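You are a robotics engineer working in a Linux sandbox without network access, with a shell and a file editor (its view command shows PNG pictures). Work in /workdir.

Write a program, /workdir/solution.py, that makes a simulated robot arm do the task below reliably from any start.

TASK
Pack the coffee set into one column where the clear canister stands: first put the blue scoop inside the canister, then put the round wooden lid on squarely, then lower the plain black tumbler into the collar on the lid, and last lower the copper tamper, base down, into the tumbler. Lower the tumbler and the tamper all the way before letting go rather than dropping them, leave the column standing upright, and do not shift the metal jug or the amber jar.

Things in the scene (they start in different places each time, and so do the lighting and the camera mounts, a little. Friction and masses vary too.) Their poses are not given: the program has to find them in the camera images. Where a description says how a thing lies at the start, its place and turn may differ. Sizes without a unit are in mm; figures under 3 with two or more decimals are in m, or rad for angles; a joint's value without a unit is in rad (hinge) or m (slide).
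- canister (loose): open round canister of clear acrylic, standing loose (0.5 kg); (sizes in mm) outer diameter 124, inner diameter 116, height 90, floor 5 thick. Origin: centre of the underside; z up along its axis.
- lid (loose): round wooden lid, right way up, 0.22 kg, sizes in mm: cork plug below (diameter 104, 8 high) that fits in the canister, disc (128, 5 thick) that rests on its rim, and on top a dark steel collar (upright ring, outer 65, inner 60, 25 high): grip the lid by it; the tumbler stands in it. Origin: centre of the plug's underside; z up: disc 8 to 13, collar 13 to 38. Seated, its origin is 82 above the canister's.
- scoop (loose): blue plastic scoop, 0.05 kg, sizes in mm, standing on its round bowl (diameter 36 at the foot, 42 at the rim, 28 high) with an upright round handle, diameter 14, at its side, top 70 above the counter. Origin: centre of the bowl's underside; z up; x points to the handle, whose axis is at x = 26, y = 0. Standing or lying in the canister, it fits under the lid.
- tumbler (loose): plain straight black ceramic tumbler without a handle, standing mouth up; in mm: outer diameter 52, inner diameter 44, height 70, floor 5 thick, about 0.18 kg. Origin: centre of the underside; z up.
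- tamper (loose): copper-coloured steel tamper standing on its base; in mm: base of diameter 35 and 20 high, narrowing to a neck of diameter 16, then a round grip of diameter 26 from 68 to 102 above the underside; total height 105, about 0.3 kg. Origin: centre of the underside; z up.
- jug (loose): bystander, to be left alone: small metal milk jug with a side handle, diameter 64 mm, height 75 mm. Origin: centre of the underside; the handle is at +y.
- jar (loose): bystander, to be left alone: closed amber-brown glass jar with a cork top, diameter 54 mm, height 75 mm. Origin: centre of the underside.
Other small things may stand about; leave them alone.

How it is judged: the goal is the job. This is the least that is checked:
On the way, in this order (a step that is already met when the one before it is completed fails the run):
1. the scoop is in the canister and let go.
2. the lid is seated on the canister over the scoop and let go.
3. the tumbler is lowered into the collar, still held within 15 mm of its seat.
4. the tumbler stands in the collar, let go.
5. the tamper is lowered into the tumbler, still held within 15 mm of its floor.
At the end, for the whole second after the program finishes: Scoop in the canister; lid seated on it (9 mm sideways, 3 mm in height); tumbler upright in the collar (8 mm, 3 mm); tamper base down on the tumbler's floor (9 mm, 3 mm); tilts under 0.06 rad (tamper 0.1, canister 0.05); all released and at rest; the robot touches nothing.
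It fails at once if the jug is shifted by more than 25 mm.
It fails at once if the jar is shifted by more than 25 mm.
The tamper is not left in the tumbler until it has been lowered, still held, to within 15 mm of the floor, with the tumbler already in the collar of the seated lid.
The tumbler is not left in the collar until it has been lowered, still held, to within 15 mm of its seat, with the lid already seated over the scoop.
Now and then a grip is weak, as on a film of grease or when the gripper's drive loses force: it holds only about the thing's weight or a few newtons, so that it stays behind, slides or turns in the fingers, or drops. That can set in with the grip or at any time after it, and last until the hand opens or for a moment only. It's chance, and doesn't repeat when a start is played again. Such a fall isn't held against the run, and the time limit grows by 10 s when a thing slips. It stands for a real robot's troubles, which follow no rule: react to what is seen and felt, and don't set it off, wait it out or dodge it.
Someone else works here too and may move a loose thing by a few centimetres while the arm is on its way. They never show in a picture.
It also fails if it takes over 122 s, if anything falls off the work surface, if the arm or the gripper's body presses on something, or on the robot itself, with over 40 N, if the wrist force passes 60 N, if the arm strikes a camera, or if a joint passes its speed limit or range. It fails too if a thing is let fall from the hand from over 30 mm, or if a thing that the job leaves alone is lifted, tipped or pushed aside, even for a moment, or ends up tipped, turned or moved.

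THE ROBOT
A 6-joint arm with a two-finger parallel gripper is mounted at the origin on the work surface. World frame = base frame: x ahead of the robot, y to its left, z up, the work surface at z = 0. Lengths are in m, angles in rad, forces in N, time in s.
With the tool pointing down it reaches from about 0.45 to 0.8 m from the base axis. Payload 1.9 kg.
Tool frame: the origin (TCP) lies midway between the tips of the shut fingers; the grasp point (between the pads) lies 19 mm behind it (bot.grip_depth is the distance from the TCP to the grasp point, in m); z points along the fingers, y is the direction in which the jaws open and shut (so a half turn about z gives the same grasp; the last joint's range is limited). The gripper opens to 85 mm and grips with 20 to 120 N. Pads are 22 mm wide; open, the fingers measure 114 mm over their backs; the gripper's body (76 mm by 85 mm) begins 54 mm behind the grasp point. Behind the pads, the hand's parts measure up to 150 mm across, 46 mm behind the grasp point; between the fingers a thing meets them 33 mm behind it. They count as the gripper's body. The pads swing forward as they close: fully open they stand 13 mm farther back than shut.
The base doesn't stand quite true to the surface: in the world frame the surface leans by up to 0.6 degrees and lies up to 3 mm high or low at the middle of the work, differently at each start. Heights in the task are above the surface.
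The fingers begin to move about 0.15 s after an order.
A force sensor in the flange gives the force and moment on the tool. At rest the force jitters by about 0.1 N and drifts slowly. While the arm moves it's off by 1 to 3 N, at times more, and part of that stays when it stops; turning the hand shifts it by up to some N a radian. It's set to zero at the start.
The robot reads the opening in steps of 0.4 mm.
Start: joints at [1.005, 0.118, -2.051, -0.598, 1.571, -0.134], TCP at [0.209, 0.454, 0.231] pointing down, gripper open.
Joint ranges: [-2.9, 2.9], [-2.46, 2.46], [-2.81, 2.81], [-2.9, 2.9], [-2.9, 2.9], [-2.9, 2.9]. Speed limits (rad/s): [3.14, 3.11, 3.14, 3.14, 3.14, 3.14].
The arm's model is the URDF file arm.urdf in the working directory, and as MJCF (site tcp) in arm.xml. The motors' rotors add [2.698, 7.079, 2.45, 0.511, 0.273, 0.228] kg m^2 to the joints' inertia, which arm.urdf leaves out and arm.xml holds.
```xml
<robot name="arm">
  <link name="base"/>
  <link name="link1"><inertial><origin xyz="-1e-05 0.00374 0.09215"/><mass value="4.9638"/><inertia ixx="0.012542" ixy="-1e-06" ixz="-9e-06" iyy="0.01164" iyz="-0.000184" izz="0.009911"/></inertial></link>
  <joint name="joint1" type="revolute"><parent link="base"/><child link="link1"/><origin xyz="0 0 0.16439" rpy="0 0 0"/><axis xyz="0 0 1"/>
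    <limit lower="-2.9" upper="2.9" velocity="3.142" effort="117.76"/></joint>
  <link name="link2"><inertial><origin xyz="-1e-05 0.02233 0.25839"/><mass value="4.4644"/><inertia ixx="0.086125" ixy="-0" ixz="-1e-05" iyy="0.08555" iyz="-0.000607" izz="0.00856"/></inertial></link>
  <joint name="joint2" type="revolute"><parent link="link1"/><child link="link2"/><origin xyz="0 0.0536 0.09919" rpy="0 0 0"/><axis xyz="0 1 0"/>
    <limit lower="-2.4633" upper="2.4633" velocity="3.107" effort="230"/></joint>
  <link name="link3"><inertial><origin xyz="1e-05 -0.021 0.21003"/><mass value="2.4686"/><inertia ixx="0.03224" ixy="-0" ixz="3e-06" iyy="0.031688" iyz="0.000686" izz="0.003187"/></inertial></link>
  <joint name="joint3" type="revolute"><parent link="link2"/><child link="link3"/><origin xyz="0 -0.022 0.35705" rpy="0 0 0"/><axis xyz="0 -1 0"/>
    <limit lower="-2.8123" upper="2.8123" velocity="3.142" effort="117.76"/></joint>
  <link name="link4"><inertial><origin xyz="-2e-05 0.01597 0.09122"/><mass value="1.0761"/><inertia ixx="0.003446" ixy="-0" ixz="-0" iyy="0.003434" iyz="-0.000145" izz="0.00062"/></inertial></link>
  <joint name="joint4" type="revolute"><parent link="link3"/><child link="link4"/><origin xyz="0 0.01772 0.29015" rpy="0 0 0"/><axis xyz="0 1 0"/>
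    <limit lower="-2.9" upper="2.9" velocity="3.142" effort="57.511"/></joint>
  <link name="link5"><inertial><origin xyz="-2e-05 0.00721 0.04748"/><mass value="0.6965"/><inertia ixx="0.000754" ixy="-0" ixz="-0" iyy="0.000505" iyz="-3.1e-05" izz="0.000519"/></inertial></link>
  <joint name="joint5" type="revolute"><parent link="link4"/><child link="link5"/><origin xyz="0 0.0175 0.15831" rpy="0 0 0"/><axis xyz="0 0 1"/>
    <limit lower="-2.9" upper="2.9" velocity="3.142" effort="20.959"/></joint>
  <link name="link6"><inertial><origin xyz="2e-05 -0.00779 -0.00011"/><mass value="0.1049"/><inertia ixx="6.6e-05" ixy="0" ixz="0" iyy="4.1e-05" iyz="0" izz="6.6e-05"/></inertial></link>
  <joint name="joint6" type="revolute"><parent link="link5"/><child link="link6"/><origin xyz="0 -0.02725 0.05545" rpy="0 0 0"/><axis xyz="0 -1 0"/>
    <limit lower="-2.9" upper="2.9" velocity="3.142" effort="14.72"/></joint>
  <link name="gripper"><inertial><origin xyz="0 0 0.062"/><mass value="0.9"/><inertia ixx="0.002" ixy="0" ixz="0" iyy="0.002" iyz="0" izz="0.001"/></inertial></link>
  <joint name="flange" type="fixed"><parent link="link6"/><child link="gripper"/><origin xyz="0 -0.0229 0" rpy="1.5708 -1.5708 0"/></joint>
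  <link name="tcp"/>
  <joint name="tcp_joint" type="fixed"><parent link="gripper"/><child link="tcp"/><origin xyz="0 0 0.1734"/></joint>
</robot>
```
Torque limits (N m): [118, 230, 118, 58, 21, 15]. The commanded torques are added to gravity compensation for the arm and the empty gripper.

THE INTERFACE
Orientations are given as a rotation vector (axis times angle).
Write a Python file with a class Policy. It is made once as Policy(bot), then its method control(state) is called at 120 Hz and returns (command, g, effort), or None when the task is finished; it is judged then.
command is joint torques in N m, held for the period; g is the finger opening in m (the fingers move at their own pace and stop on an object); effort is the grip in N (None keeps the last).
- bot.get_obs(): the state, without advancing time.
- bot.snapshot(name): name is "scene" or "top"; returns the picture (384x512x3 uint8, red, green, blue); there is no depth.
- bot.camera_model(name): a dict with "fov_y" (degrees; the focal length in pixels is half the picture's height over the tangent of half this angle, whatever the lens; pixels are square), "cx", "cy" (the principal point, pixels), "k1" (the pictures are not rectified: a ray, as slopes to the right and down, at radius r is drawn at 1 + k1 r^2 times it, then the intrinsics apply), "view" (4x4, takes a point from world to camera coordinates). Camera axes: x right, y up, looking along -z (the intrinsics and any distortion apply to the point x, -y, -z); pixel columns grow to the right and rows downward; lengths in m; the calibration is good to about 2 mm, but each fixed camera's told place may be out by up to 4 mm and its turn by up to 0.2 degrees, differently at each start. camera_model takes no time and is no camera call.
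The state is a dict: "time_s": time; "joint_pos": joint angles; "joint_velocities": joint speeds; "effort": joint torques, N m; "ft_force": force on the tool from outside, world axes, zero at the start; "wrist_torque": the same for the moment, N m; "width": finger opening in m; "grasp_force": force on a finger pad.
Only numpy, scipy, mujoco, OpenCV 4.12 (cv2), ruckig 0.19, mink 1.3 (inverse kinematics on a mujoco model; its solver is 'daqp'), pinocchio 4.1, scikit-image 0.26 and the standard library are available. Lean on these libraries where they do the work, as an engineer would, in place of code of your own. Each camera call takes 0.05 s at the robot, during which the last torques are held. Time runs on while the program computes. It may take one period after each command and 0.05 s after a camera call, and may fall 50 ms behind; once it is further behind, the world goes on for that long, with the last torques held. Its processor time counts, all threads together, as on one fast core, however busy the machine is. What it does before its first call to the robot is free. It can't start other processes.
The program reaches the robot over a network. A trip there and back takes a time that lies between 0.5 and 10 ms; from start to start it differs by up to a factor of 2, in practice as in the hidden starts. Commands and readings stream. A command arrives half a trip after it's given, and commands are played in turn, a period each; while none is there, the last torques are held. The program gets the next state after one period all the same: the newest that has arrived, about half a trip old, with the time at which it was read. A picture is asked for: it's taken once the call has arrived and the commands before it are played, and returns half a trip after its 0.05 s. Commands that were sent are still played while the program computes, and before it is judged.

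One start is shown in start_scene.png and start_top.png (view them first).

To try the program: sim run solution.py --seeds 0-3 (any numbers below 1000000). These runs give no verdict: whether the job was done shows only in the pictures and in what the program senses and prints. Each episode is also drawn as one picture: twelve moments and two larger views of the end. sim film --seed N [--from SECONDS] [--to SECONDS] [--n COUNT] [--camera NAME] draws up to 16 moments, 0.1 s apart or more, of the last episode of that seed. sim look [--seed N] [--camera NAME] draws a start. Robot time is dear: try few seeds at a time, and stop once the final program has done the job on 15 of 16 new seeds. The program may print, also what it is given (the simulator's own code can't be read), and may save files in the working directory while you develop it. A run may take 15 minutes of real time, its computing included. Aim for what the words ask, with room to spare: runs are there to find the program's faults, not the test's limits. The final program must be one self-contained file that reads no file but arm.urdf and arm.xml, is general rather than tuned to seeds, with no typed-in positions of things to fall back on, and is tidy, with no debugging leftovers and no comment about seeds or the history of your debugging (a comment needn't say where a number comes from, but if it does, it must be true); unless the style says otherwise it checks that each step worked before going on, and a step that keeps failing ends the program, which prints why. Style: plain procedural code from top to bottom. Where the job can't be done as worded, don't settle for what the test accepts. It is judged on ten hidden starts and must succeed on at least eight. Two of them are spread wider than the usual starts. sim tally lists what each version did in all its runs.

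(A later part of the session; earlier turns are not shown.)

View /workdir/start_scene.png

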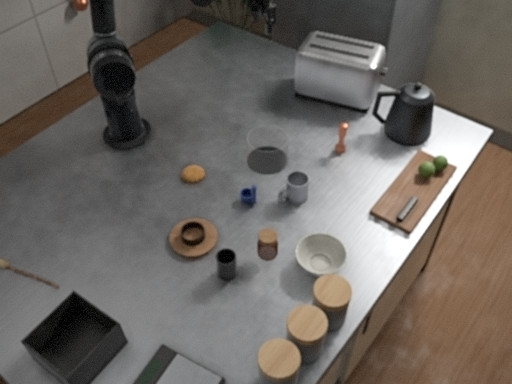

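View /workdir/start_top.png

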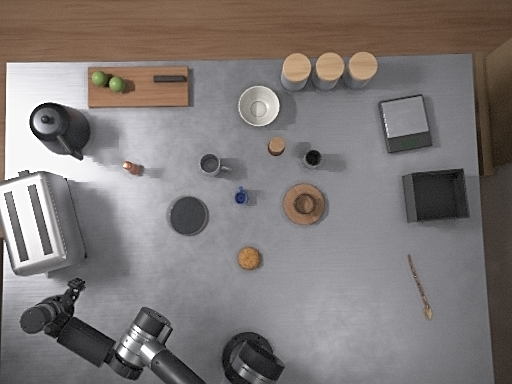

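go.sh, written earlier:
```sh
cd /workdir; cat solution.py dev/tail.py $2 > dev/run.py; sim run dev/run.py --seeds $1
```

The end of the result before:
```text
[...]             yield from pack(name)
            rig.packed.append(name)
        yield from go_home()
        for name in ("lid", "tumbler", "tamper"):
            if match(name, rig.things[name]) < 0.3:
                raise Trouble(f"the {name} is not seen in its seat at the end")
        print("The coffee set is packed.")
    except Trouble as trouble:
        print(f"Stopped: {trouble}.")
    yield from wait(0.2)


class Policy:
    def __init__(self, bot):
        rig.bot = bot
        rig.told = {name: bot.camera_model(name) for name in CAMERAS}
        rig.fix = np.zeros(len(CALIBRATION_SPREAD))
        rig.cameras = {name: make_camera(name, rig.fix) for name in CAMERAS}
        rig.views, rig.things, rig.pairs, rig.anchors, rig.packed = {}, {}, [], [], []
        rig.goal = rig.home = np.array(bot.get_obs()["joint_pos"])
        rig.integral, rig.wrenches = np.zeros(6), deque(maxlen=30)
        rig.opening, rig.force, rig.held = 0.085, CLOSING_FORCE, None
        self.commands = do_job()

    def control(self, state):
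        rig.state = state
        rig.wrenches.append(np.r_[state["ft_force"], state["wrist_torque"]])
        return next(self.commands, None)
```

```bash
cd /workdir; PYTHONPATH=dev python - <<'E'
from ed import *
rep("0.3 * HOLDING_FORCE","0.5 * HOLDING_FORCE")
between("def match(","def seat_pose",'''def seems_gone(name, least_score):
    """Whether the latest pictures show the thing's place, but not the thing."""
    at = rig.things[name]
    seen = fit(name, at, 0.004, clear_masks(name, at, CAMERAS))
    note("match", name, (seen.p - at.p) * 1e3, seen.score, seen.shown)
    return seen.shown > 0.3 and seen.score < least_score


''')
rep("if match(name, rig.things[name]) < 0.25:","if seems_gone(name, 0.25):")
rep("if not felt or match(name, rig.things[name]) < 0.3:","if not felt or seems_gone(name, 0.3):")
rep("if match(name, rig.things[name]) < 0.3:","if seems_gone(name, 0.42):")
rep("        return apart(at.p, seat.p) < 0.055","        return apart(middle(name, at), seat.p) < 0.06")
rep("    former = rig.things.pop(name, None)\n","    del rig.things[name]\n")
rep(" + ([former] if former else [])","")
rep('''    return (np.min([gap_to_things(points, name), gap_to_clutter(points) + 0.008, above], axis=0) - thickness).min()''',
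'''    fence = np.maximum(points[:, 2] - FENCE_HEIGHT, (WORK_HALF_SIZE - np.abs(points[:, :2] - WORK_MIDDLE)).min(1))
    fence[points[:, 0] < WORK_MIDDLE[0] - WORK_HALF_SIZE[0] + 0.1] = 1
    gaps = np.min([gap_to_things(points, name), gap_to_clutter(points) + 0.008, above, fence], axis=0)
    return (gaps - thickness).min()''')
rep('''    fence = np.maximum(points[:, 2] - FENCE_HEIGHT, (WORK_HALF_SIZE - np.abs(points[:, :2] - WORK_MIDDLE)).min(1))
    fence[points[:, 0] < WORK_MIDDLE[0] - WORK_HALF_SIZE[0] + 0.1] = 1
''','''    fence = np.maximum(points[:, 2] - FENCE[2], (FENCE[:2] - np.abs(points[:, :2])).min(1))
''')
rep('''CLUTTER_HEIGHT = 0.065
''','''CLUTTER_HEIGHT = 0.065
FENCE = np.array([0.84, 0.5, 0.2])  # beyond this x or |y| a slanted hand stays above this z
''')
between("def take_hold","def calibrate_on_lid","")
between("def lift_off","# ------",'''def take(name, centred=False):
    """Close the fingers on the thing, lift it a little and tighten the grip; grip anew if that does not hold."""
    opening = rig.opening
    for _ in range(3):
        yield from set_fingers(0.0)
        note("grip", name, rig.state["width"], rig.state["grasp_force"])
        if abs(rig.state["width"] - JOBS[name].width) > 0.005:
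            yield from set_fingers(opening)
            raise Trouble(f"the fingers did not close on the {name}")
        tool, at = tool_pose(), rig.things.pop(name)
        rig.held = SimpleNamespace(name=name, p=(at.p - tool.p) @ tool.R, R=tool.R.T @ at.R, centred=centred)
        if name == "lid":
            yield from calibrate_on_lid()
        at = held_pose()
        yield from rise(0.006, speed=0.04)
        rig.force = HOLDING_FORCE
        rig.held.p[2] += MM  # the tighter grip swings the pads a little forward
        yield from wait(0.1)
        if not slipping():
            return
        print(f"The grip on the {name} is weak; gripping again.")
        yield from feel_down(0.005, 0.03)
        rig.things[name], rig.held = at, None
        yield from set_fingers(opening)
        yield from move(tool.p, speed=0.03)
    raise Trouble(f"the grip on the {name} stays weak")


def pick(name):
    """Flat jaws centre a round thing one way only, so it is first squeezed crosswise if there is room."""
    opening = JOBS[name].width + JOBS[name].spare
    yaw, turn = yield from reach_for(name, opening)
    if turn:
        yield from set_fingers(0.0)
        yield from set_fingers(opening)
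        yield from move(grip_point(name), pointing_down(yaw + turn))
    rig.things[name].p += at_height(tool_pose().p - grip_point(name), 0)
    yield from take(name, centred=bool(turn))


''')
rep('''    yield from take_hold(name, rig.things[name])
    yield from lift_off()
''','''    yield from take(name)
''')
rep("JOBS[name].width + JOBS[name].spare * 0.8","JOBS[name].width + 0.015")
rep("    inside = job.rim - 0.0035\n","    inside = job.rim - 0.0035  # a touch below this height is not on the rim\n")
rep("if height() < inside:","if height() < min(inside, job.seat + LONGEST_SLIDE):")
rep("HOLDING_FORCE = 55.0\n","HOLDING_FORCE = 55.0\nLONGEST_SLIDE = 0.026  # how far a thing can slide down the pads and still be held\n")
between("    stayed_low =","    yield from go_home()",'''    if rig.held is not None:
        yield from put_down()
''')
rep('''    at = rig.things[name]
    del rig.things[name]
    spots''','''    at = rig.things.pop(name)
    spots''')
E
python dev/t11.py | tail -22 | grep -E "fail|\["
cat > dev/drop.py <<'E'

# dev test: let the held thing go in mid-air once, as a slip would
_servo=servo
_D=dict(name=np.random.RandomState(int(__import__('os').urandom(2).hex(),16)).choice(NAMES),t=None,delay=np.random.RandomState(int(__import__('os').urandom(2).hex(),16)).uniform(1.6,4.8))
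def servo(*a):
    c=_servo(*a); now=rig.state['time_s']
    if rig.held is not None and rig.held.name==_D['name'] and _D['t'] is None: _D['t']=now+_D['delay']; print('drop',_D)
    if _D['t'] is not None and 0<now-_D['t']<.25: return c[0],JOBS[_D['name']].width+.004,c[2]
    return c
E
(echo "NAMES=['tamper','tumbler']"; cat dev/drop.py) > dev/drop1.py; mv logs/* old; sh dev/go.sh 16,17 dev/drop1.py
```

```text
('tamper', 'fail') 2
('tumbler', 'fail') 3
[0.02 0.04 0.34]
seed 16: ran (83.38 s, 3.62 s of it while the program computed)
  peaks (forces smoothed over 0.04 s; joint_speed as a share of its limit): {'wrist_N': 17.63, 'joint_speed': 0.61}; upsets: ['scoop was moved 20 mm at 3.6 s']
  printed:
    4.6 The scoop has been moved.
    25.3 The grip on the lid is weak; gripping again.
    56.9 drop {'name': 'tamper', 't': 58.535222262842005, 'delay': 1.660222262842008}
    58.8 Trying again: the tamper is slipping.
    81.9 The coffee set is packed.
    log 03508
seed 17: ran (94.82 s, 4.39 s of it while the program computed)
  peaks (forces smoothed over 0.04 s; joint_speed as a share of its limit): {'wrist_N': 18.74, 'joint_speed': 0.61}
  printed:
    50.4 drop {'name': 'tamper', 't': 53.017307031874374, 'delay': 2.59230703187438}
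    54.1 Trying again: the tamper is slipping.
    93.3 The coffee set is packed.
    log 04130
seed 16 drawn, picture: /workdir/pics/film_48_16.png
seed 17 drawn, picture: /workdir/pics/film_48_17.png
2 run
```

```bash
cd /workdir; cat > dev/drop.py <<'E'

# dev test: let the held thing go in mid-air once, as a slip would, at a given distance from the column
_servo=servo
_D={}
def servo(*a):
    c=_servo(*a); now=rig.state['time_s']
    if rig.held is not None and rig.held.name in WHEN:
        n=rig.held.name; at=held_pose()
        if n not in _D and at.p[2]>.1 and apart(at.p,rig.things['canister'].p)<WHEN[n]: _D[n]=now; print('drop',n,at.p)
        if n in _D and now-_D[n]<.25: return c[0],JOBS[n].width+.004,c[2]
    return c
E
mv logs/* old; i=18; for w in "scoop=.15,lid=.03" "lid=.2,tumbler=.02" "tumbler=.15,scoop=.05" "tumbler=.05" "tamper=.03" "lid=.07,tamper=.004"; do (echo "WHEN=dict($w)"; cat dev/drop.py) > dev/drop1.py; echo $w; sh dev/go.sh $i dev/drop1.py | grep -v "^[0-9] run"; i=$((i+1)); done
```

```text
scoop=.15,lid=.03
seed 18: stopped at 22.89 s: joint 5 passed its speed limit (22.89 s, 10.11 s of it while the program computed)
  peaks (forces smoothed over 0.04 s; joint_speed as a share of its limit): {'wrist_N': 2.41, 'joint_speed': 1.15}; upsets: ['scoop was moved 35 mm at 3.2 s']
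  printed:
    4.0 The scoop has been moved.
    9.6 drop scoop [0.59 0.04 0.13]
    10.3 Trying again: the scoop is slipping.
    15.2 Trying again: the scoop lies where the hand cannot stand it up.
    17.4 Trying again: the scoop lies where the hand cannot stand it up.
    19.9 Trying again: the scoop lies where the hand cannot stand it up.
    21.9 Trying again: the scoop lies where the hand cannot stand it up.
seed 18 drawn, picture: /workdir/pics/film_49_18.png
lid=.2,tumbler=.02
seed 19: ran (104.08 s, 4.91 s of it while the program computed)
  peaks (forces smoothed over 0.04 s; joint_speed as a share of its limit): {'wrist_N': 14.56, 'joint_speed': 0.61}
  printed:
    8.7 Trying again: the scoop is slipping.
    40.0 drop lid [ 0.52 -0.22  0.13]
    40.4 Trying again: the lid is slipping.
    66.7 drop tumbler [ 0.36 -0.31  0.15]
    67.3 Trying again: the tumbler fell out of the fingers.
    102.6 The coffee set is packed.
    log 25371
seed 19 drawn, picture: /workdir/pics/film_50_19.png
tumbler=.15,scoop=.05
seed 20: ran (19.01 s, 4.1 s of it while the program computed)
  peaks (forces smoothed over 0.04 s; joint_speed as a share of its limit): {'wrist_N': 8.81, 'joint_speed': 0.32}; upsets: ['scoop was moved 26 mm at 2.8 s']
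  printed:
    3.8 The scoop has been moved.
    11.3 drop scoop [ 0.44 -0.24  0.13]
    12.0 Trying again: the scoop fell out of the fingers.
    17.5 Stopped: the scoop is nowhere to be seen.
    log 34022
seed 20 drawn, picture: /workdir/pics/film_51_20.png
tumbler=.05
seed 21: ran (76.26 s, 2.88 s of it while the program computed)
  peaks (forces smoothed over 0.04 s; joint_speed as a share of its limit): {'wrist_N': 21.53, 'joint_speed': 0.61}
  printed:
    42.2 drop tumbler [0.47 0.3  0.15]
    42.9 Trying again: the tumbler fell out of the fingers.
    74.8 The coffee set is packed.
    log 17451
seed 21 drawn, picture: /workdir/pics/film_52_21.png
tamper=.03
seed 22: ran (90.95 s, 3.69 s of it while the program computed)
  peaks (forces smoothed over 0.04 s; joint_speed as a share of its limit): {'wrist_N': 10.53, 'joint_speed': 0.61}
  printed:
    41.7 Trying again: the lid may not be seated.
    67.6 drop tamper [ 0.49 -0.19  0.2 ]
    68.2 Trying again: the tamper fell out of the fingers.
    89.5 The coffee set is packed.
    log 01109
seed 22 drawn, picture: /workdir/pics/film_53_22.png
lid=.07,tamper=.004
seed 23: ran (60.26 s, 2.6 s of it while the program computed)
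  peaks (forces smoothed over 0.04 s; joint_speed as a share of its limit): {'wrist_N': 15.24, 'joint_speed': 0.61}; upsets: ['scoop was moved 27 mm at 3.3 s']
  printed:
    4.3 The scoop has been moved.
    8.4 The grip on the scoop is weak; gripping again.
    28.3 drop lid [0.52 0.09 0.14]
    28.8 Trying again: the lid is slipping.
    58.8 The coffee set is packed.
    log 27526
seed 23 drawn, picture: /workdir/pics/film_54_23.png
```

```bash
cd /workdir; sim film --seed 18 --from 9.5 --to 14 --n 4 --camera top; grep -A25 options logs/34022.txt; cat > dev/v3.py <<'E'
import sys; sys.path.insert(0,'dev')
from rp import *
L=pickle.load(open('logs/%s.pkl'%sys.argv[1],'rb')); k=min(L['looks'],key=lambda k:abs(k['state']['time_s']-float(sys.argv[2]))); load(L,k)
cv2.imwrite('pics/z.png',np.hstack([crop(k,v,rig.things['canister'].p+UP*.04,[],60,6) for v in CAMERAS]))
E
python dev/v3.py 34022 17; grep -hE "PRINT|contact|options|  z | z \[" logs/25371.txt logs/01109.txt logs/17451.txt logs/27526.txt| awk '!/ z \[/ || $(NF-1)>0.42'
```

View /workdir/pics/z.png

View /workdir/pics/film_49_18.png

```text
picture: /workdir/pics/part_3_18.png
17.51 options 
      [ 447.96 -293.07    0.58] z [-0.  0.  1.] 0.30 2.00 
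      [ 474.46 -251.98    0.57] z [0. 0. 1.] 0.20 2.00 
      [624.44 189.52   0.15] z [-0.  0.  1.] 0.04 2.00 
      [593.3  196.81   0.08] z [-0.  0.  1.] 0.03 2.00 
      [ 483.49 -243.76   20.92] z [-0.65 -0.76  0.02] 0.22 2.00 
      [ 446.24 -305.9    20.92] z [0.31 0.95 0.02] 0.36 2.00 
      [ 445.73 -279.05   20.97] z [ 0.23 -0.97  0.02] 0.23 2.00 
      [ 443.34 -313.1    20.92] z [0.31 0.95 0.02] 0.33 2.00 
      [ 485.81 -320.13   21.02] z [0.38 0.92 0.02] 0.21 2.00 
      [ 507.17 -247.65   21.02] z [-0.16 -0.99  0.02] 0.20 2.00
17.51 PRINT Stopped: the scoop is nowhere to be seen.
8.70 PRINT Trying again: the scoop is slipping.
15.53 options 
      [639.92  81.85   0.94] z [-0.  0.  1.] 0.66 2.00 
      [640.02  81.95   0.94] z [-0.  0.  1.] 0.66 2.00 
      [640.03  82.02   0.94] z [-0.  0.  1.] 0.66 2.00 
      [645.87  66.92  21.31] z [-0.52  0.85  0.02] 0.47 2.00 
      [652.35  74.53  21.22] z [-0.99  0.16  0.02] 0.43 2.00 
28.90 contact scoop True -2.370
39.95 PRINT drop lid [ 0.52 -0.22  0.13]
40.40 PRINT Trying again: the lid is slipping.
44.22 options 
      [ 458.95 -269.93   -0.75] z [-0. -0.  1.] 0.77 2.00 
55.59 contact lid True -0.863
66.73 PRINT drop tumbler [ 0.36 -0.31  0.15]
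67.31 PRINT Trying again: the tumbler fell out of the fingers.
71.82 options 
      [ 348.42 -315.65   93.01] z [-0. -0.  1.] 0.60 2.00 
      [ 348.42 -315.65   93.01] z [-0. -0.  1.] 0.57 2.00
83.64 contact tumbler True -0.682
98.29 contact tamper True -0.478
102.58 PRINT The coffee set is packed.
15.28 contact scoop True -0.079
30.32 contact lid True 6.319
33.84 contact lid True 6.315
36.81 contact lid True 13.303
40.49 contact lid True 6.331
41.73 PRINT Trying again: the lid may not be seated.
44.52 options 
      [ 463.21 -205.7    83.01] z [0. 0. 1.] 0.67 2.00 
      [ 465.21 -207.1    91.01] z [0. 0. 1.] 0.55 2.00
57.73 contact tumbler True -0.571
67.62 PRINT drop tamper [ 0.49 -0.19  0.2 ]
68.23 PRINT Trying again: the tamper fell out of the fingers.
72.91 options 
      [ 460.4  -206.03  100.45] z [0. 0. 1.] 0.56 1.22 
      [ 460.7  -208.03   96.03] z [0. 0. 1.] 0.53 1.21
85.48 contact tamper True -0.875
89.45 PRINT The coffee set is packed.
15.18 contact scoop True -0.796
30.93 contact lid True -0.720
42.20 PRINT drop tumbler [0.47 0.3  0.15]
42.92 PRINT Trying again: the tumbler fell out of the fingers.
46.12 options 
      [433.65 336.27  93.49] z [0. 0. 1.] 0.62 2.00 
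      [433.85 336.97  93.48] z [0. 0. 1.] 0.59 2.00
57.30 contact tumbler True -0.537
71.88 contact tamper True 1.105
74.76 PRINT The coffee set is packed.
4.28 PRINT The scoop has been moved.
8.42 PRINT The grip on the scoop is weak; gripping again.
17.28 contact scoop True -1.695
28.27 PRINT drop lid [0.52 0.09 0.14]
28.77 PRINT Trying again: the lid is slipping.
31.76 options 
      [477.67 131.01  82.48] z [-0.  0.  1.] 0.69 2.00 
      [478.87 128.81  90.49] z [-0.  0.  1.] 0.66 2.00
41.71 contact tumbler True 3.727
55.49 contact tamper True -1.199
58.76 PRINT The coffee set is packed.
```

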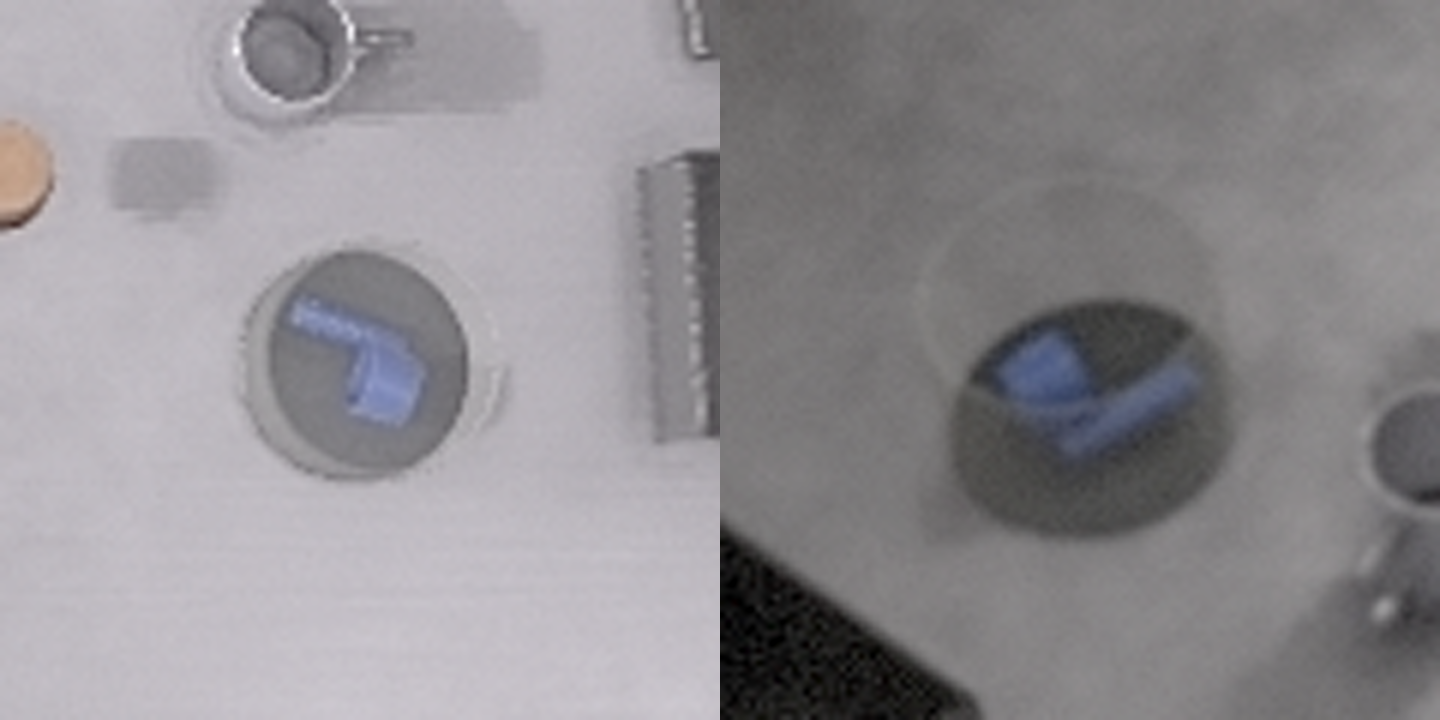

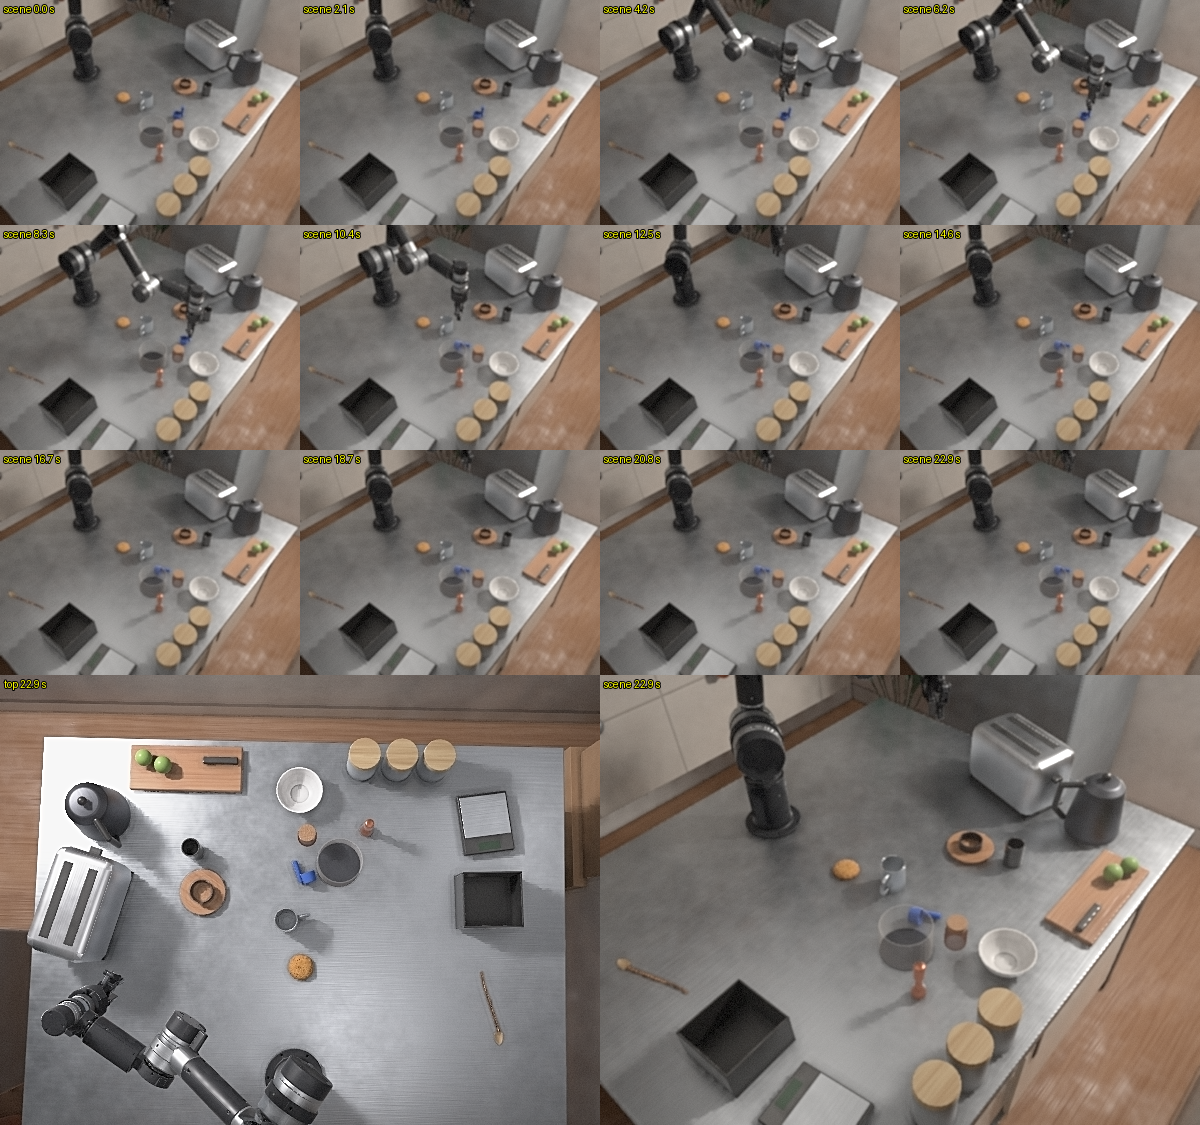

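```bash
cd /workdir; grep -E "survey|anchored|held lid|gripped|rim|grip lid" logs/01109.txt | cut -c1-400; python dev/tr.py 01109 23 30.5 25;  grep -E "survey|anchored|match|check (lid|can)" logs/27526.txt | cut -c1-330 | tail -22; cat > dev/v4.py <<'E'
import sys; sys.path.insert(0,'dev')
from rp import *
r=[]
for f,t in zip(sys.argv[1::2],sys.argv[2::2]):
    L=pickle.load(open('logs/%s.pkl'%f,'rb')); k=min(L['looks'],key=lambda k:abs(k['state']['time_s']-float(t))); load(L,k)
    it=[('canister',rig.things['canister'])]+([(rig.held.name,held_pose())] if rig.held else [])
    r.append(np.hstack([crop(k,v,rig.things['canister'].p+UP*.08,i,40,5) for v in CAMERAS for i in ([],it)]))
cv2.imwrite('pics/z.png',np.vstack(r))
E
python dev/v4.py 01109 28 27526 31 27526 58
```

View /workdir/pics/z.png

```text
1.90 survey [-0.35  0.91 -0.33  0.3   0.87  0.1   0.34 -0.91 -0.39  0.91 -0.25  0.34  0.46 -3.25 -1.4 ] lid:[490.3  279.     0.27] 0.636 scoop:[645.84 300.06  -0.27] 0.651 canister:[ 461.2  -204.1     1.04] 0.509 jar:[494.6  -25.7    0.68] 0.584 tamper:[598.8  -96.6    0.44] 0.667 tumbler:[ 617.7  -195.1     0.52] 0.701 jug:[584.7   59.4    0.27] 0.584
23.48 grip lid 0.065 19.770
23.76 gripped [ 0.3 -0.  -0. ] 0.515 0.684
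23.76 anchored [-0.44  0.9  -0.33  0.4   0.86  0.12  0.24 -0.92 -0.37  0.86 -0.16  0.36  0.45 -3.26 -1.38]
28.87 held lid [-0.6 -0.   4.6] 0.573 0.708 0.573
31.74 rim [-1.66  1.05  7.5   0.43  0.6   0.01] [-36.86  31.39   0.  ]
32.02 held lid [-0.3 -0.   5.7] 0.592 0.700 0.588
35.27 rim [-3.05  2.12  9.03  0.59  0.82  0.01] [-25.96  21.51   0.  ]
35.54 held lid [-0.3 -0.   5.1] 0.590 0.702 0.587
38.23 rim [-0.78  2.12  6.68  0.26  0.02  0.04] [ 20.36 -20.54   0.  ]
38.50 held lid [-0.6  0.   6. ] 0.590 0.695 0.584
23.01 [490.46 279.1   13.49] [0.12 0.08 0.23] [-0.41  0.35  0.18] [0.01 0.01 0.02] 84.9 0.0
23.22 [490.47 279.09  13.5 ] [0.13 0.07 0.23] [-0.3   0.78 -0.05] [ 0.02  0.01 -0.  ] 84.9 0.0
23.43 [490.76 279.21  13.77] [0.41 0.19 0.5 ] [-4.12 -1.62 14.99] [-0.59  0.61  0.  ] 65.2 19.8
23.84 [490.91 279.26  13.84] [0.57 0.24 0.48] [-3.68 -0.3   9.71] [-0.34  0.47  0.01] 65.2 19.8
24.05 [489.82 278.8   15.82] [-0.52 -0.22 -1.59] [-0.92  0.24 -2.42] [0.03 0.03 0.05] 65.2 22.9
24.26 [490.48 279.08  18.7 ] [ 0.14  0.06 -0.56] [-0.95  0.32 -2.7 ] [0.01 0.   0.05] 64.1 51.9
24.47 [490.46 279.06  20.65] [ 0.12  0.04 -0.12] [-1.49  0.81 -2.77] [0.03 0.01 0.04] 63.7 60.8
24.68 [490.15 278.93  47.7 ] [-0.19 -0.08 -0.06] [-1.39 -0.25 -2.17] [0.02 0.01 0.06] 63.7 60.9
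24.88 [490.06 278.91  85.04] [-0.28 -0.11 -0.22] [-0.59  1.88 -1.42] [0.03 0.02 0.03] 63.7 60.9
25.09 [490.22 278.97 122.67] [-0.12 -0.04 -0.1 ] [-1.42  2.03 -2.21] [0.01 0.02 0.03] 63.7 60.9
25.30 [490.2  278.96 148.81] [-0.14 -0.06 -0.01] [-0.89  0.04 -1.41] [0.02 0.02 0.04] 63.7 60.9
25.51 [490.58 278.78 150.21] [-0.25 -0.03  0.18] [-1.1   1.13 -2.31] [0.03 0.06 0.01] 63.7 60.9
25.72 [508.62 270.96 150.33] [-0.21 -0.03  0.3 ] [-2.24  1.2  -4.28] [0.08 0.1  0.  ] 63.7 60.9
25.93 [551.65 248.39 150.14] [-0.18  0.11  0.11] [-1.45 -0.75 -2.79] [0.03 0.03 0.04] 63.7 60.9
26.13 [594.49 218.   150.06] [-0.08  0.17  0.03] [-0.77  0.9  -1.52] [ 0.05 -0.01  0.01] 63.7 60.9
26.34 [631.2  181.4  150.04] [-0.04  0.22  0.  ] [ 0.34  2.24 -4.22] [ 0.02 -0.01  0.02] 63.7 60.9
26.55 [659.48 139.36 150.02] [ 0.    0.26 -0.02] [-0.53  1.13 -3.54] [ 0.04 -0.01  0.03] 63.7 60.9
26.76 [677.44  93.16 150.03] [ 0.03  0.28 -0.01] [-0.08  1.5  -3.2 ] [ 0.03 -0.02  0.03] 63.7 60.9
26.97 [683.96  44.28 149.83] [ 0.22  0.05 -0.21] [-1.93  1.8  -1.67] [ 0.01 -0.03  0.02] 63.7 60.9
27.18 [677.86  -4.76 149.63] [-0.04  0.   -0.4 ] [-0.44  1.55 -1.59] [ 0.01 -0.03  0.04] 63.7 60.9
27.38 [660.12 -51.99 149.92] [ 0.04  0.03 -0.11] [ 0.08 -0.42 -2.26] [ 0.   -0.02  0.  ] 63.7 60.9
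27.59 [631.37 -95.51 150.02] [ 0.1   0.1  -0.01] [-0.56  0.24 -1.94] [-0.02 -0.03  0.02] 63.7 60.9
27.80 [ 593.17 -133.86  150.03] [ 0.03 -0.02 -0.  ] [-0.13  0.18 -2.46] [ 0.01 -0.01  0.01] 63.7 60.9
28.01 [ 547.88 -165.64  150.02] [ 0.   -0.02 -0.01] [-0.12  0.32 -3.5 ] [-0.02 -0.    0.01] 63.7 60.9
28.22 [ 498.46 -190.22  150.02] [-0.    0.02 -0.02] [-1.52 -0.65 -1.56] [-0.05  0.05  0.  ] 63.7 60.9
28.43 [ 465.62 -202.41  150.  ] [-0.16 -0.   -0.04] [-2.91 -0.41 -3.09] [-0.03  0.11  0.  ] 63.7 60.9
28.63 [ 461.61 -203.71  149.98] [-0.21 -0.   -0.05] [-0.94  0.28 -2.18] [0.06 0.06 0.01] 64.5 34.1
29.04 [ 461.7  -203.75  149.87] [-0.12 -0.05  0.31] [-0.66  0.36 -1.45] [0.01 0.01 0.02] 62.9 60.5
29.25 [ 461.69 -203.75  139.31] [-0.09 -0.04  0.27] [-0.27  0.22 -2.16] [0.02 0.03 0.02] 62.9 60.5
29.46 [ 461.71 -203.77  126.63] [-0.03 -0.03  0.09] [-0.4  -0.3  -2.48] [ 0.01 -0.    0.01] 62.9 60.5
29.67 [ 461.68 -203.75  114.12] [-0.02  0.   -0.01] [-0.2  -0.1  -4.11] [0.01 0.01 0.02] 62.9 60.5
29.88 [ 461.75 -203.8   110.73] [ 0.06 -0.04  0.07] [-0.92  0.36 -2.2 ] [0.02 0.02 0.02] 62.9 60.5
30.08 [ 461.74 -203.79  109.37] [ 0.06 -0.03  0.02] [-0.77  0.41 -1.75] [0.03 0.01 0.02] 62.9 60.5
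30.29 [ 461.64 -203.72  104.17] [-0.02  0.04 -0.03] [-0.37  0.46 -2.76] [0.03 0.01 0.01] 62.9 60.5
5.25 check canister near [0.3 0.  0. ] 0.558 1.523 far [0.3 0.  0. ] 0.558 1.523
5.25 match scoop [0. 0. 0.] 0.649 1.000
13.22 check canister near [ 0.3 -1.1  0. ] 0.506 1.163 far [ 0.3 -1.2  0. ] 0.504 1.152
18.67 match scoop [-0.8   2.   -0.01] 0.511 1.000
20.20 check lid near [ 0.6  0.3 -0. ] 0.699 1.064 far [ 0.6  0.3 -0. ] 0.699 1.064
20.20 check canister near [-0.6 -0.  -0. ] 0.543 1.906 far [-0.6 -0.  -0. ] 0.543 1.906
20.20 match lid [ 0.6  0.3 -0. ] 0.699 1.064
21.49 check lid near [-0.3  0.6 -0. ] 0.686 0.702 far [-0.3  0.6 -0. ] 0.686 0.702
25.12 anchored [ 0.03  1.35 -0.56  0.03  1.5   0.05  1.32 -1.72 -0.93  1.47  0.04  0.24  0.95  0.83 -3.15]
31.66 check canister near [ 1.7 -0.4  0. ] 0.347 0.799 far [ 1.5  -8.9   0.03] 0.377 0.962
33.64 check lid near [-0.3 -0.  -0. ] 0.540 1.504 far [-0.3 -0.  -0. ] 0.540 1.504
33.64 match tumbler [-0.6 -0.6  0. ] 0.720 0.904
39.39 check lid near [-2.3   3.5  -0.01] 0.538 1.113 far [-2.5   3.7  -0.01] 0.537 1.103
42.98 match tumbler [-5.8   3.7  -0.02] 0.540 0.748
44.03 check lid near [-2.9   3.8  -0.01] 0.622 0.758 far [-2.5   4.   -0.01] 0.631 0.722
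44.03 match tamper [-0.6 -1.1  0. ] 0.673 1.000
52.26 check lid near [-2.3   3.5  -0.01] 0.639 0.918 far [-2.2   3.4  -0.01] 0.646 0.876
56.74 match tamper [-0.4   2.1  -0.01] 0.630 0.414
58.76 check lid near [-1.1   2.3  -0.01] 0.716 1.645 far [-0.9   2.5  -0.01] 0.720 1.611
58.76 match lid [-1.1   2.5  -0.01] 0.722 1.625
58.76 match tumbler [-4.6   5.2  -0.02] 0.596 1.197
58.76 match tamper [-3.4   2.8  -0.01] 0.600 1.353
```

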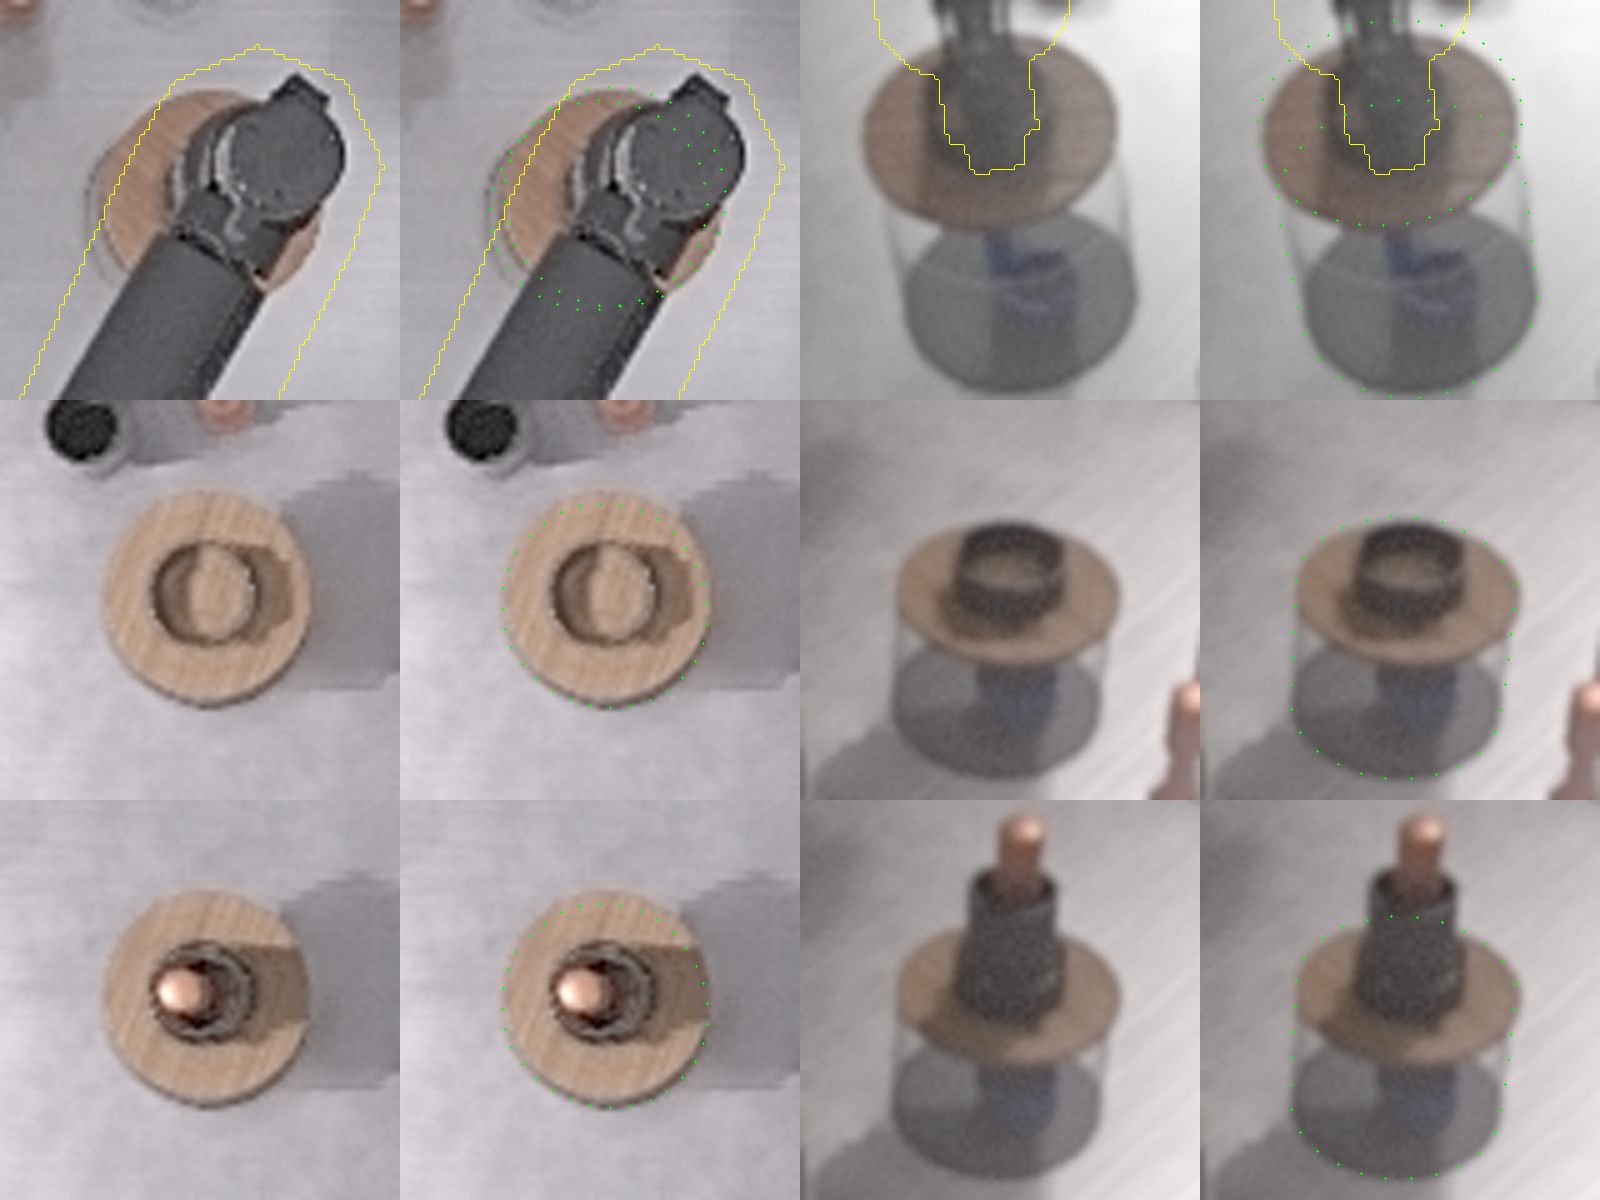

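```bash
cd /workdir; PYTHONPATH=dev python - <<'E'
from ed import *
rep('''def wait(seconds):
    for _ in range(max(1, round(seconds / DT))):
        yield servo()
''','''def rest():
    """The command to leave standing while the program computes: friction holds the arm, a stale torque would move it."""
    return np.zeros(6), rig.opening, rig.force


def wait(seconds):
    for _ in range(max(1, round(seconds / DT))):
        yield servo()
''')
rep('''    error = rig.goal - state["joint_pos"]''','''    error = np.clip(rig.goal - state["joint_pos"], -0.04, 0.04)''')
rep('''            rig.goal = np.array(rig.state["joint_pos"])
            return True''','''            rig.goal = np.array(rig.state["joint_pos"])
            yield from wait(0.04)
            yield rest()
            return True''')
rep('''path(s, 1) * dds)
    return False''','''path(s, 1) * dds)
    yield rest()
    return False''')
rep('''            break
        yield servo()
''','''            break
        yield servo()
    yield rest()
''')
rep('''    yield from wait(0.05)
    for name in CAMERAS:
''','''    yield from wait(0.05)
    for name in CAMERAS:
        yield rest()
''')
rep('''robot_pieces())
        yield servo()
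''','''robot_pieces())
''')
rep('''HEIGHT[name] / 2))
        yield servo()
''','''HEIGHT[name] / 2))
''')
rep('''    options = []
    for at in guesses:
        options.append(refit(name, at, 0.012))
        yield servo()
''','''    options = [refit(name, at, 0.012) for at in guesses]
''')
rep("    yield from find_again(name)","    find_again(name)")
rep('''(BODY["scoop"], "blue", 0.65), (BODY["scoop"], "dark", 0.35)''','''(BODY["scoop"], "blue", 0.7), (BODY["scoop"], "edge", 0.3)''')
rep("cylinder(7, 10, 70, x=26)","cylinder(7, 3, 70, x=26)")
rep('''        if name == "lid":
            yield from calibrate_on_lid()''','''        if name == "lid" and not rig.anchors:
            yield from calibrate_on_lid()''')
between("def pack(name)","def do_job",'''def pack(name):
    """Get one thing into its seat. Except for the scoop, one that fell into it is lifted and lowered properly."""
    rig.lowered = False
    for _ in range(6):
        try:
            if not is_lying(rig.things[name]):
                yield from pick(name)
                yield from place(name)
                return
            yield from turn_up(name)
        except Trouble as trouble:
            print(f"Trying again: {trouble}.")
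        yield from relocate(name)
        if is_seated(name) and (rig.lowered or name == "scoop"):
            return
        rig.lowered = False
    raise Trouble(f"the {name} could not be packed in six tries")


''')
E
sed -i 's/for _ in find_again(name): pass/find_again(name)/' dev/t12.py
python dev/t12.py logs/34022.pkl scoop 17 ; python dev/t12.py old/06802.pkl scoop 18 | tail -12; python dev/t5b.py | awk '{print $1,$5,$6,$17,$18}' | tr '\n' ';'
python - <<'E'
import sys; sys.path.insert(0,'dev')
from t12 import *
import io,contextlib
for f,n,t in (('old/24022.pkl','tamper',62),('old/08271.pkl','tamper',60)): again(f,n,[t])
E
```

```text
options 
      [ 447.76 -294.57    0.58] z [-0.  0.  1.] 0.48 2.00 
      [580.07  95.39   0.21] z [ 0. -0.  1.] 0.12 1.31 
      [596.41 195.42   0.09] z [ 0. -0.  1.] 0.08 2.00 
      [596.04 195.28   0.09] z [ 0. -0.  1.] 0.08 2.00 
      [ 438.57 -302.19   20.97] z [0.92 0.38 0.02] 0.33 2.00 
      [ 445.54 -308.8    20.92] z [0.31 0.95 0.02] 0.59 2.00 
      [ 448.23 -280.75   20.98] z [ 0.16 -0.99  0.02] 0.36 2.00 
      [ 442.03 -288.61   21.  ] z [ 0.81 -0.59  0.02] 0.29 2.00 
      [ 438.57 -302.39   20.97] z [0.92 0.38 0.02] 0.33 2.00 
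      [ 445.54 -308.8    20.92] z [0.31 0.95 0.02] 0.59 2.00
=> 17.0 [ 0.45 -0.31  0.02] [0.31 0.95 0.02] 0.593541331589222 3.0030415058135986
options 
      [469.44  -3.53  -0.52] z [-0. -0.  1.] 0.55 2.00 
      [248.24 527.39   1.98] z [0. 0. 1.] 0.14 1.38 
      [267.76 481.17   1.76] z [ 0. -0.  1.] 0.11 1.90 
      [664.35  22.96  -0.51] z [-0.  0.  1.] 0.07 2.00 
      [457.05  -6.33  19.79] z [ 0.97 -0.23  0.02] 0.72 1.98 
      [459.63 -13.39  19.88] z [0.81 0.59 0.02] 0.44 2.00 
      [456.45  -1.93  19.81] z [ 0.97 -0.23  0.02] 0.68 2.00 
      [459.83 -13.09  19.88] z [0.81 0.59 0.02] 0.44 2.00 
      [456.15  -6.23  19.8 ] z [ 0.97 -0.23  0.02] 0.72 1.99 
      [484.36 -16.23  19.87] z [-0.89  0.46  0.02] 0.46 2.00
=> 18.0 [ 0.46 -0.01  0.02] [ 0.97 -0.23  0.02] 0.7164773160996812 1.9852354526519775
0 scoop 1.03/0.43 scoop 0.71;1 scoop 1.04/0.43 scoop 0.74;2 scoop 0.87/0.52 scoop 0.68;3 scoop 1.23/0.84 scoop 0.72;4 scoop 0.92/0.81 scoop 0.70;5 scoop 0.93/0.36 scoop 0.72;6 scoop 0.84/0.67 scoop 0.70;7 scoop 0.98/0.80 scoop 0.74;8 scoop 0.79/0.72 scoop 0.61;9 scoop 0.97/0.38 scoop 0.69;10 scoop 1.16/1.15 scoop 0.75;11 scoop 1.01/0.83 scoop 0.68;12 scoop 1.38/0.41 scoop 0.70;13 scoop 0.96/0.81 scoop 0.70;14 scoop 0.96/0.79 scoop 0.70;15 scoop 0.97/0.76 scoop 0.71;16 scoop 0.81/0.39 scoop 0.60;17 scoop 0.78/0.33 scoop 0.65;18 scoop 0.83/0.76 scoop 0.71;19 scoop 0.93/0.67 scoop 0.69;options 
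      [543.12  39.53  -0.54] z [-0.  0.  1.] 0.48 2.00 
      [494.52   0.33  -0.53] z [-0.  0.  1.] 0.50 2.00 
      [325.62 -13.57  -0.88] z [-0.  0.  1.] 0.38 2.00 
      [483.7   62.4   -0.85] z [-0.  0.  1.] 0.06 2.00 
      [481.29 -14.19  18.09] z [ 0.76  0.65 -0.05] 0.77 2.00 
      [466.49 -25.79  18.09] z [ 0.76  0.65 -0.05] 0.53 2.00 
      [589.41  77.79  18.08] z [-0.76 -0.65 -0.05] 0.41 2.00 
      [ 550.98 -330.97  100.82] z [-0.  0.  1.] 0.07 1.20 
      [ 501.98 -330.97  165.7 ] z [-0.  0.  1.] 0.27 1.97 
      [ 595.28 -312.47   97.87] z [-0.  0.  1.] 0.39 1.75
=> 62 [ 0.48 -0.01  0.02] [ 0.76  0.65 -0.05] 0.7692618420195031 1.2772440910339355
options 
      [492.76   7.04  -0.  ] z [-0. -0.  1.] 0.52 2.00 
      [559.56   9.14   0.07] z [-0. -0.  1.] 0.48 2.00 
      [ 528.96 -132.96   -0.06] z [-0. -0.  1.] 0.06 2.00 
      [498.4 -72.6   0. ] z [-0. -0.  1.] 0.07 2.00 
      [479.54   3.01  18.6 ] z [ 1.    0.08 -0.05] 0.75 2.00 
      [482.54   1.81  18.6 ] z [ 1.    0.08 -0.05] 0.74 2.00 
      [479.44   2.91  18.6 ] z [ 1.    0.08 -0.05] 0.75 2.00 
      [ 448.95 -205.59  100.86] z [-0.  0.  1.] 0.10 1.21 
      [ 490.85 -186.19  165.92] z [-0.  0.  1.] 0.36 1.96 
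      [ 495.45 -191.19   93.7 ] z [-0.  0.  1.] 0.38 1.88
=> 60 [0.48 0.   0.02] [ 1.    0.08 -0.05] 0.7469175179476285 1.272413730621338
```

```bash
cd /workdir; cp solution.py dev/noted.py; PYTHONPATH=dev python - <<'E'
import re
t=open('solution.py').read()
t=t.replace('def note(*words):\n    pass\n\n\n','')
t=''.join(l for l in t.splitlines(True) if not l.lstrip().startswith('note('))
open('solution.py','w').write(t)
from ed import *
rep("above.score + aside.score < 0.6","above.score + aside.score < 0.5")
rep('''        rig.first_poses = {name: pose(at.p, at.R) for name, at in rig.things.items()}
''','')
rep('''rig.views["top"]


def column_marker''','''rig.views["top"]
    rig.first_poses = {name: pose(at.p, at.R) for name, at in rig.things.items()}


def column_marker''')
rep('''CALIBRATION_SPREAD =''','''# The calibration, rig.fix, holds each camera's shift and turn, then the surface's height and its two slopes.
CALIBRATION_SPREAD =''')
rep('''    """The command to leave standing while the program computes: friction holds the arm, a stale torque would move it."""''','''    """The command to leave standing while computing: friction holds the arm, a stale torque would move it."""''')
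rep('''    return SimpleNamespace(R=rot(turn) @ view[:, :3], eye=shift - view[:, :3].T @ view[:, 3], k1=told["k1"],
                           focal=192 / np.tan(np.radians(told["fov_y"]) / 2), centre=np.array([told["cx"], told["cy"]]))''',
'''    return SimpleNamespace(R=rot(turn) @ view[:, :3], eye=shift - view[:, :3].T @ view[:, 3],
                           focal=192 / np.tan(np.radians(told["fov_y"]) / 2),
                           centre=np.array([told["cx"], told["cy"]]), k1=told["k1"])''')
rep('''Things are found by fitting their known outlines to the two camera pictures.
''','''Things are found by fitting their known outlines to the two camera pictures, and seated by touch.
A step that goes wrong raises Trouble; the thing is then put down, found again and, if need be, stood up.
''')
rep("rig = SimpleNamespace()\n","rig = SimpleNamespace()  # what is known about the robot and the scene; set up in Policy\n")
between("        rig.bot = bot","        self.commands",'''        rig.bot = bot
        rig.told = {name: bot.camera_model(name) for name in CAMERAS}
        rig.fix = np.zeros(len(CALIBRATION_SPREAD))
        rig.cameras = {name: make_camera(name, rig.fix) for name in CAMERAS}
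        rig.pairs, rig.anchors = [], []  # things seen by both cameras; things seen at a place the arm knows
        rig.views = {}  # the latest pictures
        rig.things, rig.packed = {}, []  # poses of the things not in the hand; names of those in the column
        rig.held = None  # name and pose, in the tool frame, of the thing in the hand
        rig.goal = rig.home = np.array(bot.get_obs()["joint_pos"])
        rig.integral, rig.wrenches = np.zeros(6), deque(maxlen=30)
        rig.opening, rig.force = 0.085, CLOSING_FORCE
''')
rep('''def plan_put(name, grip, R, start, opening):
''','''def plan_put(name, grip, R, start, opening):
''')
rep('''def turn_up(name):
''','''def turn_up(name):
    """Pick up the lying thing and put it down the way plan_turn says."""
''')
rep('''def place(name):
''','''def place(name):
    """Carry the held thing to its seat, lower it in, let go, and check that it is there."""
''')
E
awk 'length>120{print FILENAME": "FNR}' solution.py; grep -n "note\|seed" solution.py; python -c "import solution"
i=0; for x in "20 tumbler=.15,scoop=.05" "23 lid=.07,tamper=.004" "18 scoop=.15"; do set -- $x; (echo "WHEN=dict($2)"; cat dev/drop.py) > dev/drop1.py; echo $2; sh dev/go.sh $1 dev/drop1.py | grep -v "^[0-9] run"; done
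```

```text
1043:    seed = np.r_[heading, rig.home[1:]]
1044:    twist = tool_pose(seed).R.T @ tool.R
1045:    seed[5] += np.arctan2(twist[1, 0] - twist[0, 1], twist[0, 0] + twist[1, 1])
1047:        q = solve_joints(tool.p, tool.R, seed)
tumbler=.15,scoop=.05
seed 20: ran (96.89 s, 5.05 s of it while the program computed)
  peaks (forces smoothed over 0.04 s; joint_speed as a share of its limit): {'wrist_N': 18.99, 'joint_speed': 0.61}; upsets: ['scoop was moved 26 mm at 2.3 s']
  printed:
    3.2 The scoop has been moved.
    10.8 drop scoop [ 0.44 -0.24  0.14]
    11.4 Trying again: the scoop fell out of the fingers.
    41.2 drop tumbler [ 0.44 -0.13  0.15]
    42.0 Trying again: the tumbler is slipping.
    95.3 The coffee set is packed.
    log 34022
seed 20 drawn, picture: /workdir/pics/film_55_20.png
lid=.07,tamper=.004
seed 23: ran (95.52 s, 5.68 s of it while the program computed)
  peaks (forces smoothed over 0.04 s; joint_speed as a share of its limit): {'wrist_N': 18.5, 'joint_speed': 0.61}; upsets: ['scoop was moved 27 mm at 3.4 s']
  printed:
    4.3 The scoop has been moved.
    9.1 Trying again: the scoop is slipping.
    38.4 drop lid [0.52 0.09 0.14]
    39.0 Trying again: the lid is slipping.
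    73.7 drop tamper [0.48 0.14 0.19]
    74.3 Trying again: the tamper fell out of the fingers.
    93.9 The coffee set is packed.
    log 27526
seed 23 drawn, picture: /workdir/pics/film_56_23.png
scoop=.15
seed 18: ran (26.42 s, 12.12 s of it while the program computed)
  peaks (forces smoothed over 0.04 s; joint_speed as a share of its limit): {'wrist_N': 2.64, 'joint_speed': 0.32}; upsets: ['scoop was moved 35 mm at 2.7 s']
  printed:
    3.4 The scoop has been moved.
    9.1 drop scoop [0.6  0.04 0.13]
    9.8 Trying again: the scoop is slipping.
    12.8 Trying again: the scoop lies where the hand cannot stand it up.
    14.8 Trying again: the scoop lies where the hand cannot stand it up.
    17.0 Trying again: the scoop lies where the hand cannot stand it up.
    19.3 Trying again: the scoop lies where the hand cannot stand it up.
    21.5 Trying again: the scoop lies where the hand cannot stand it up.
    23.5 Stopped: the scoop could not be packed in six tries.
    log 13613
seed 18 drawn, picture: /workdir/pics/film_57_18.png
```

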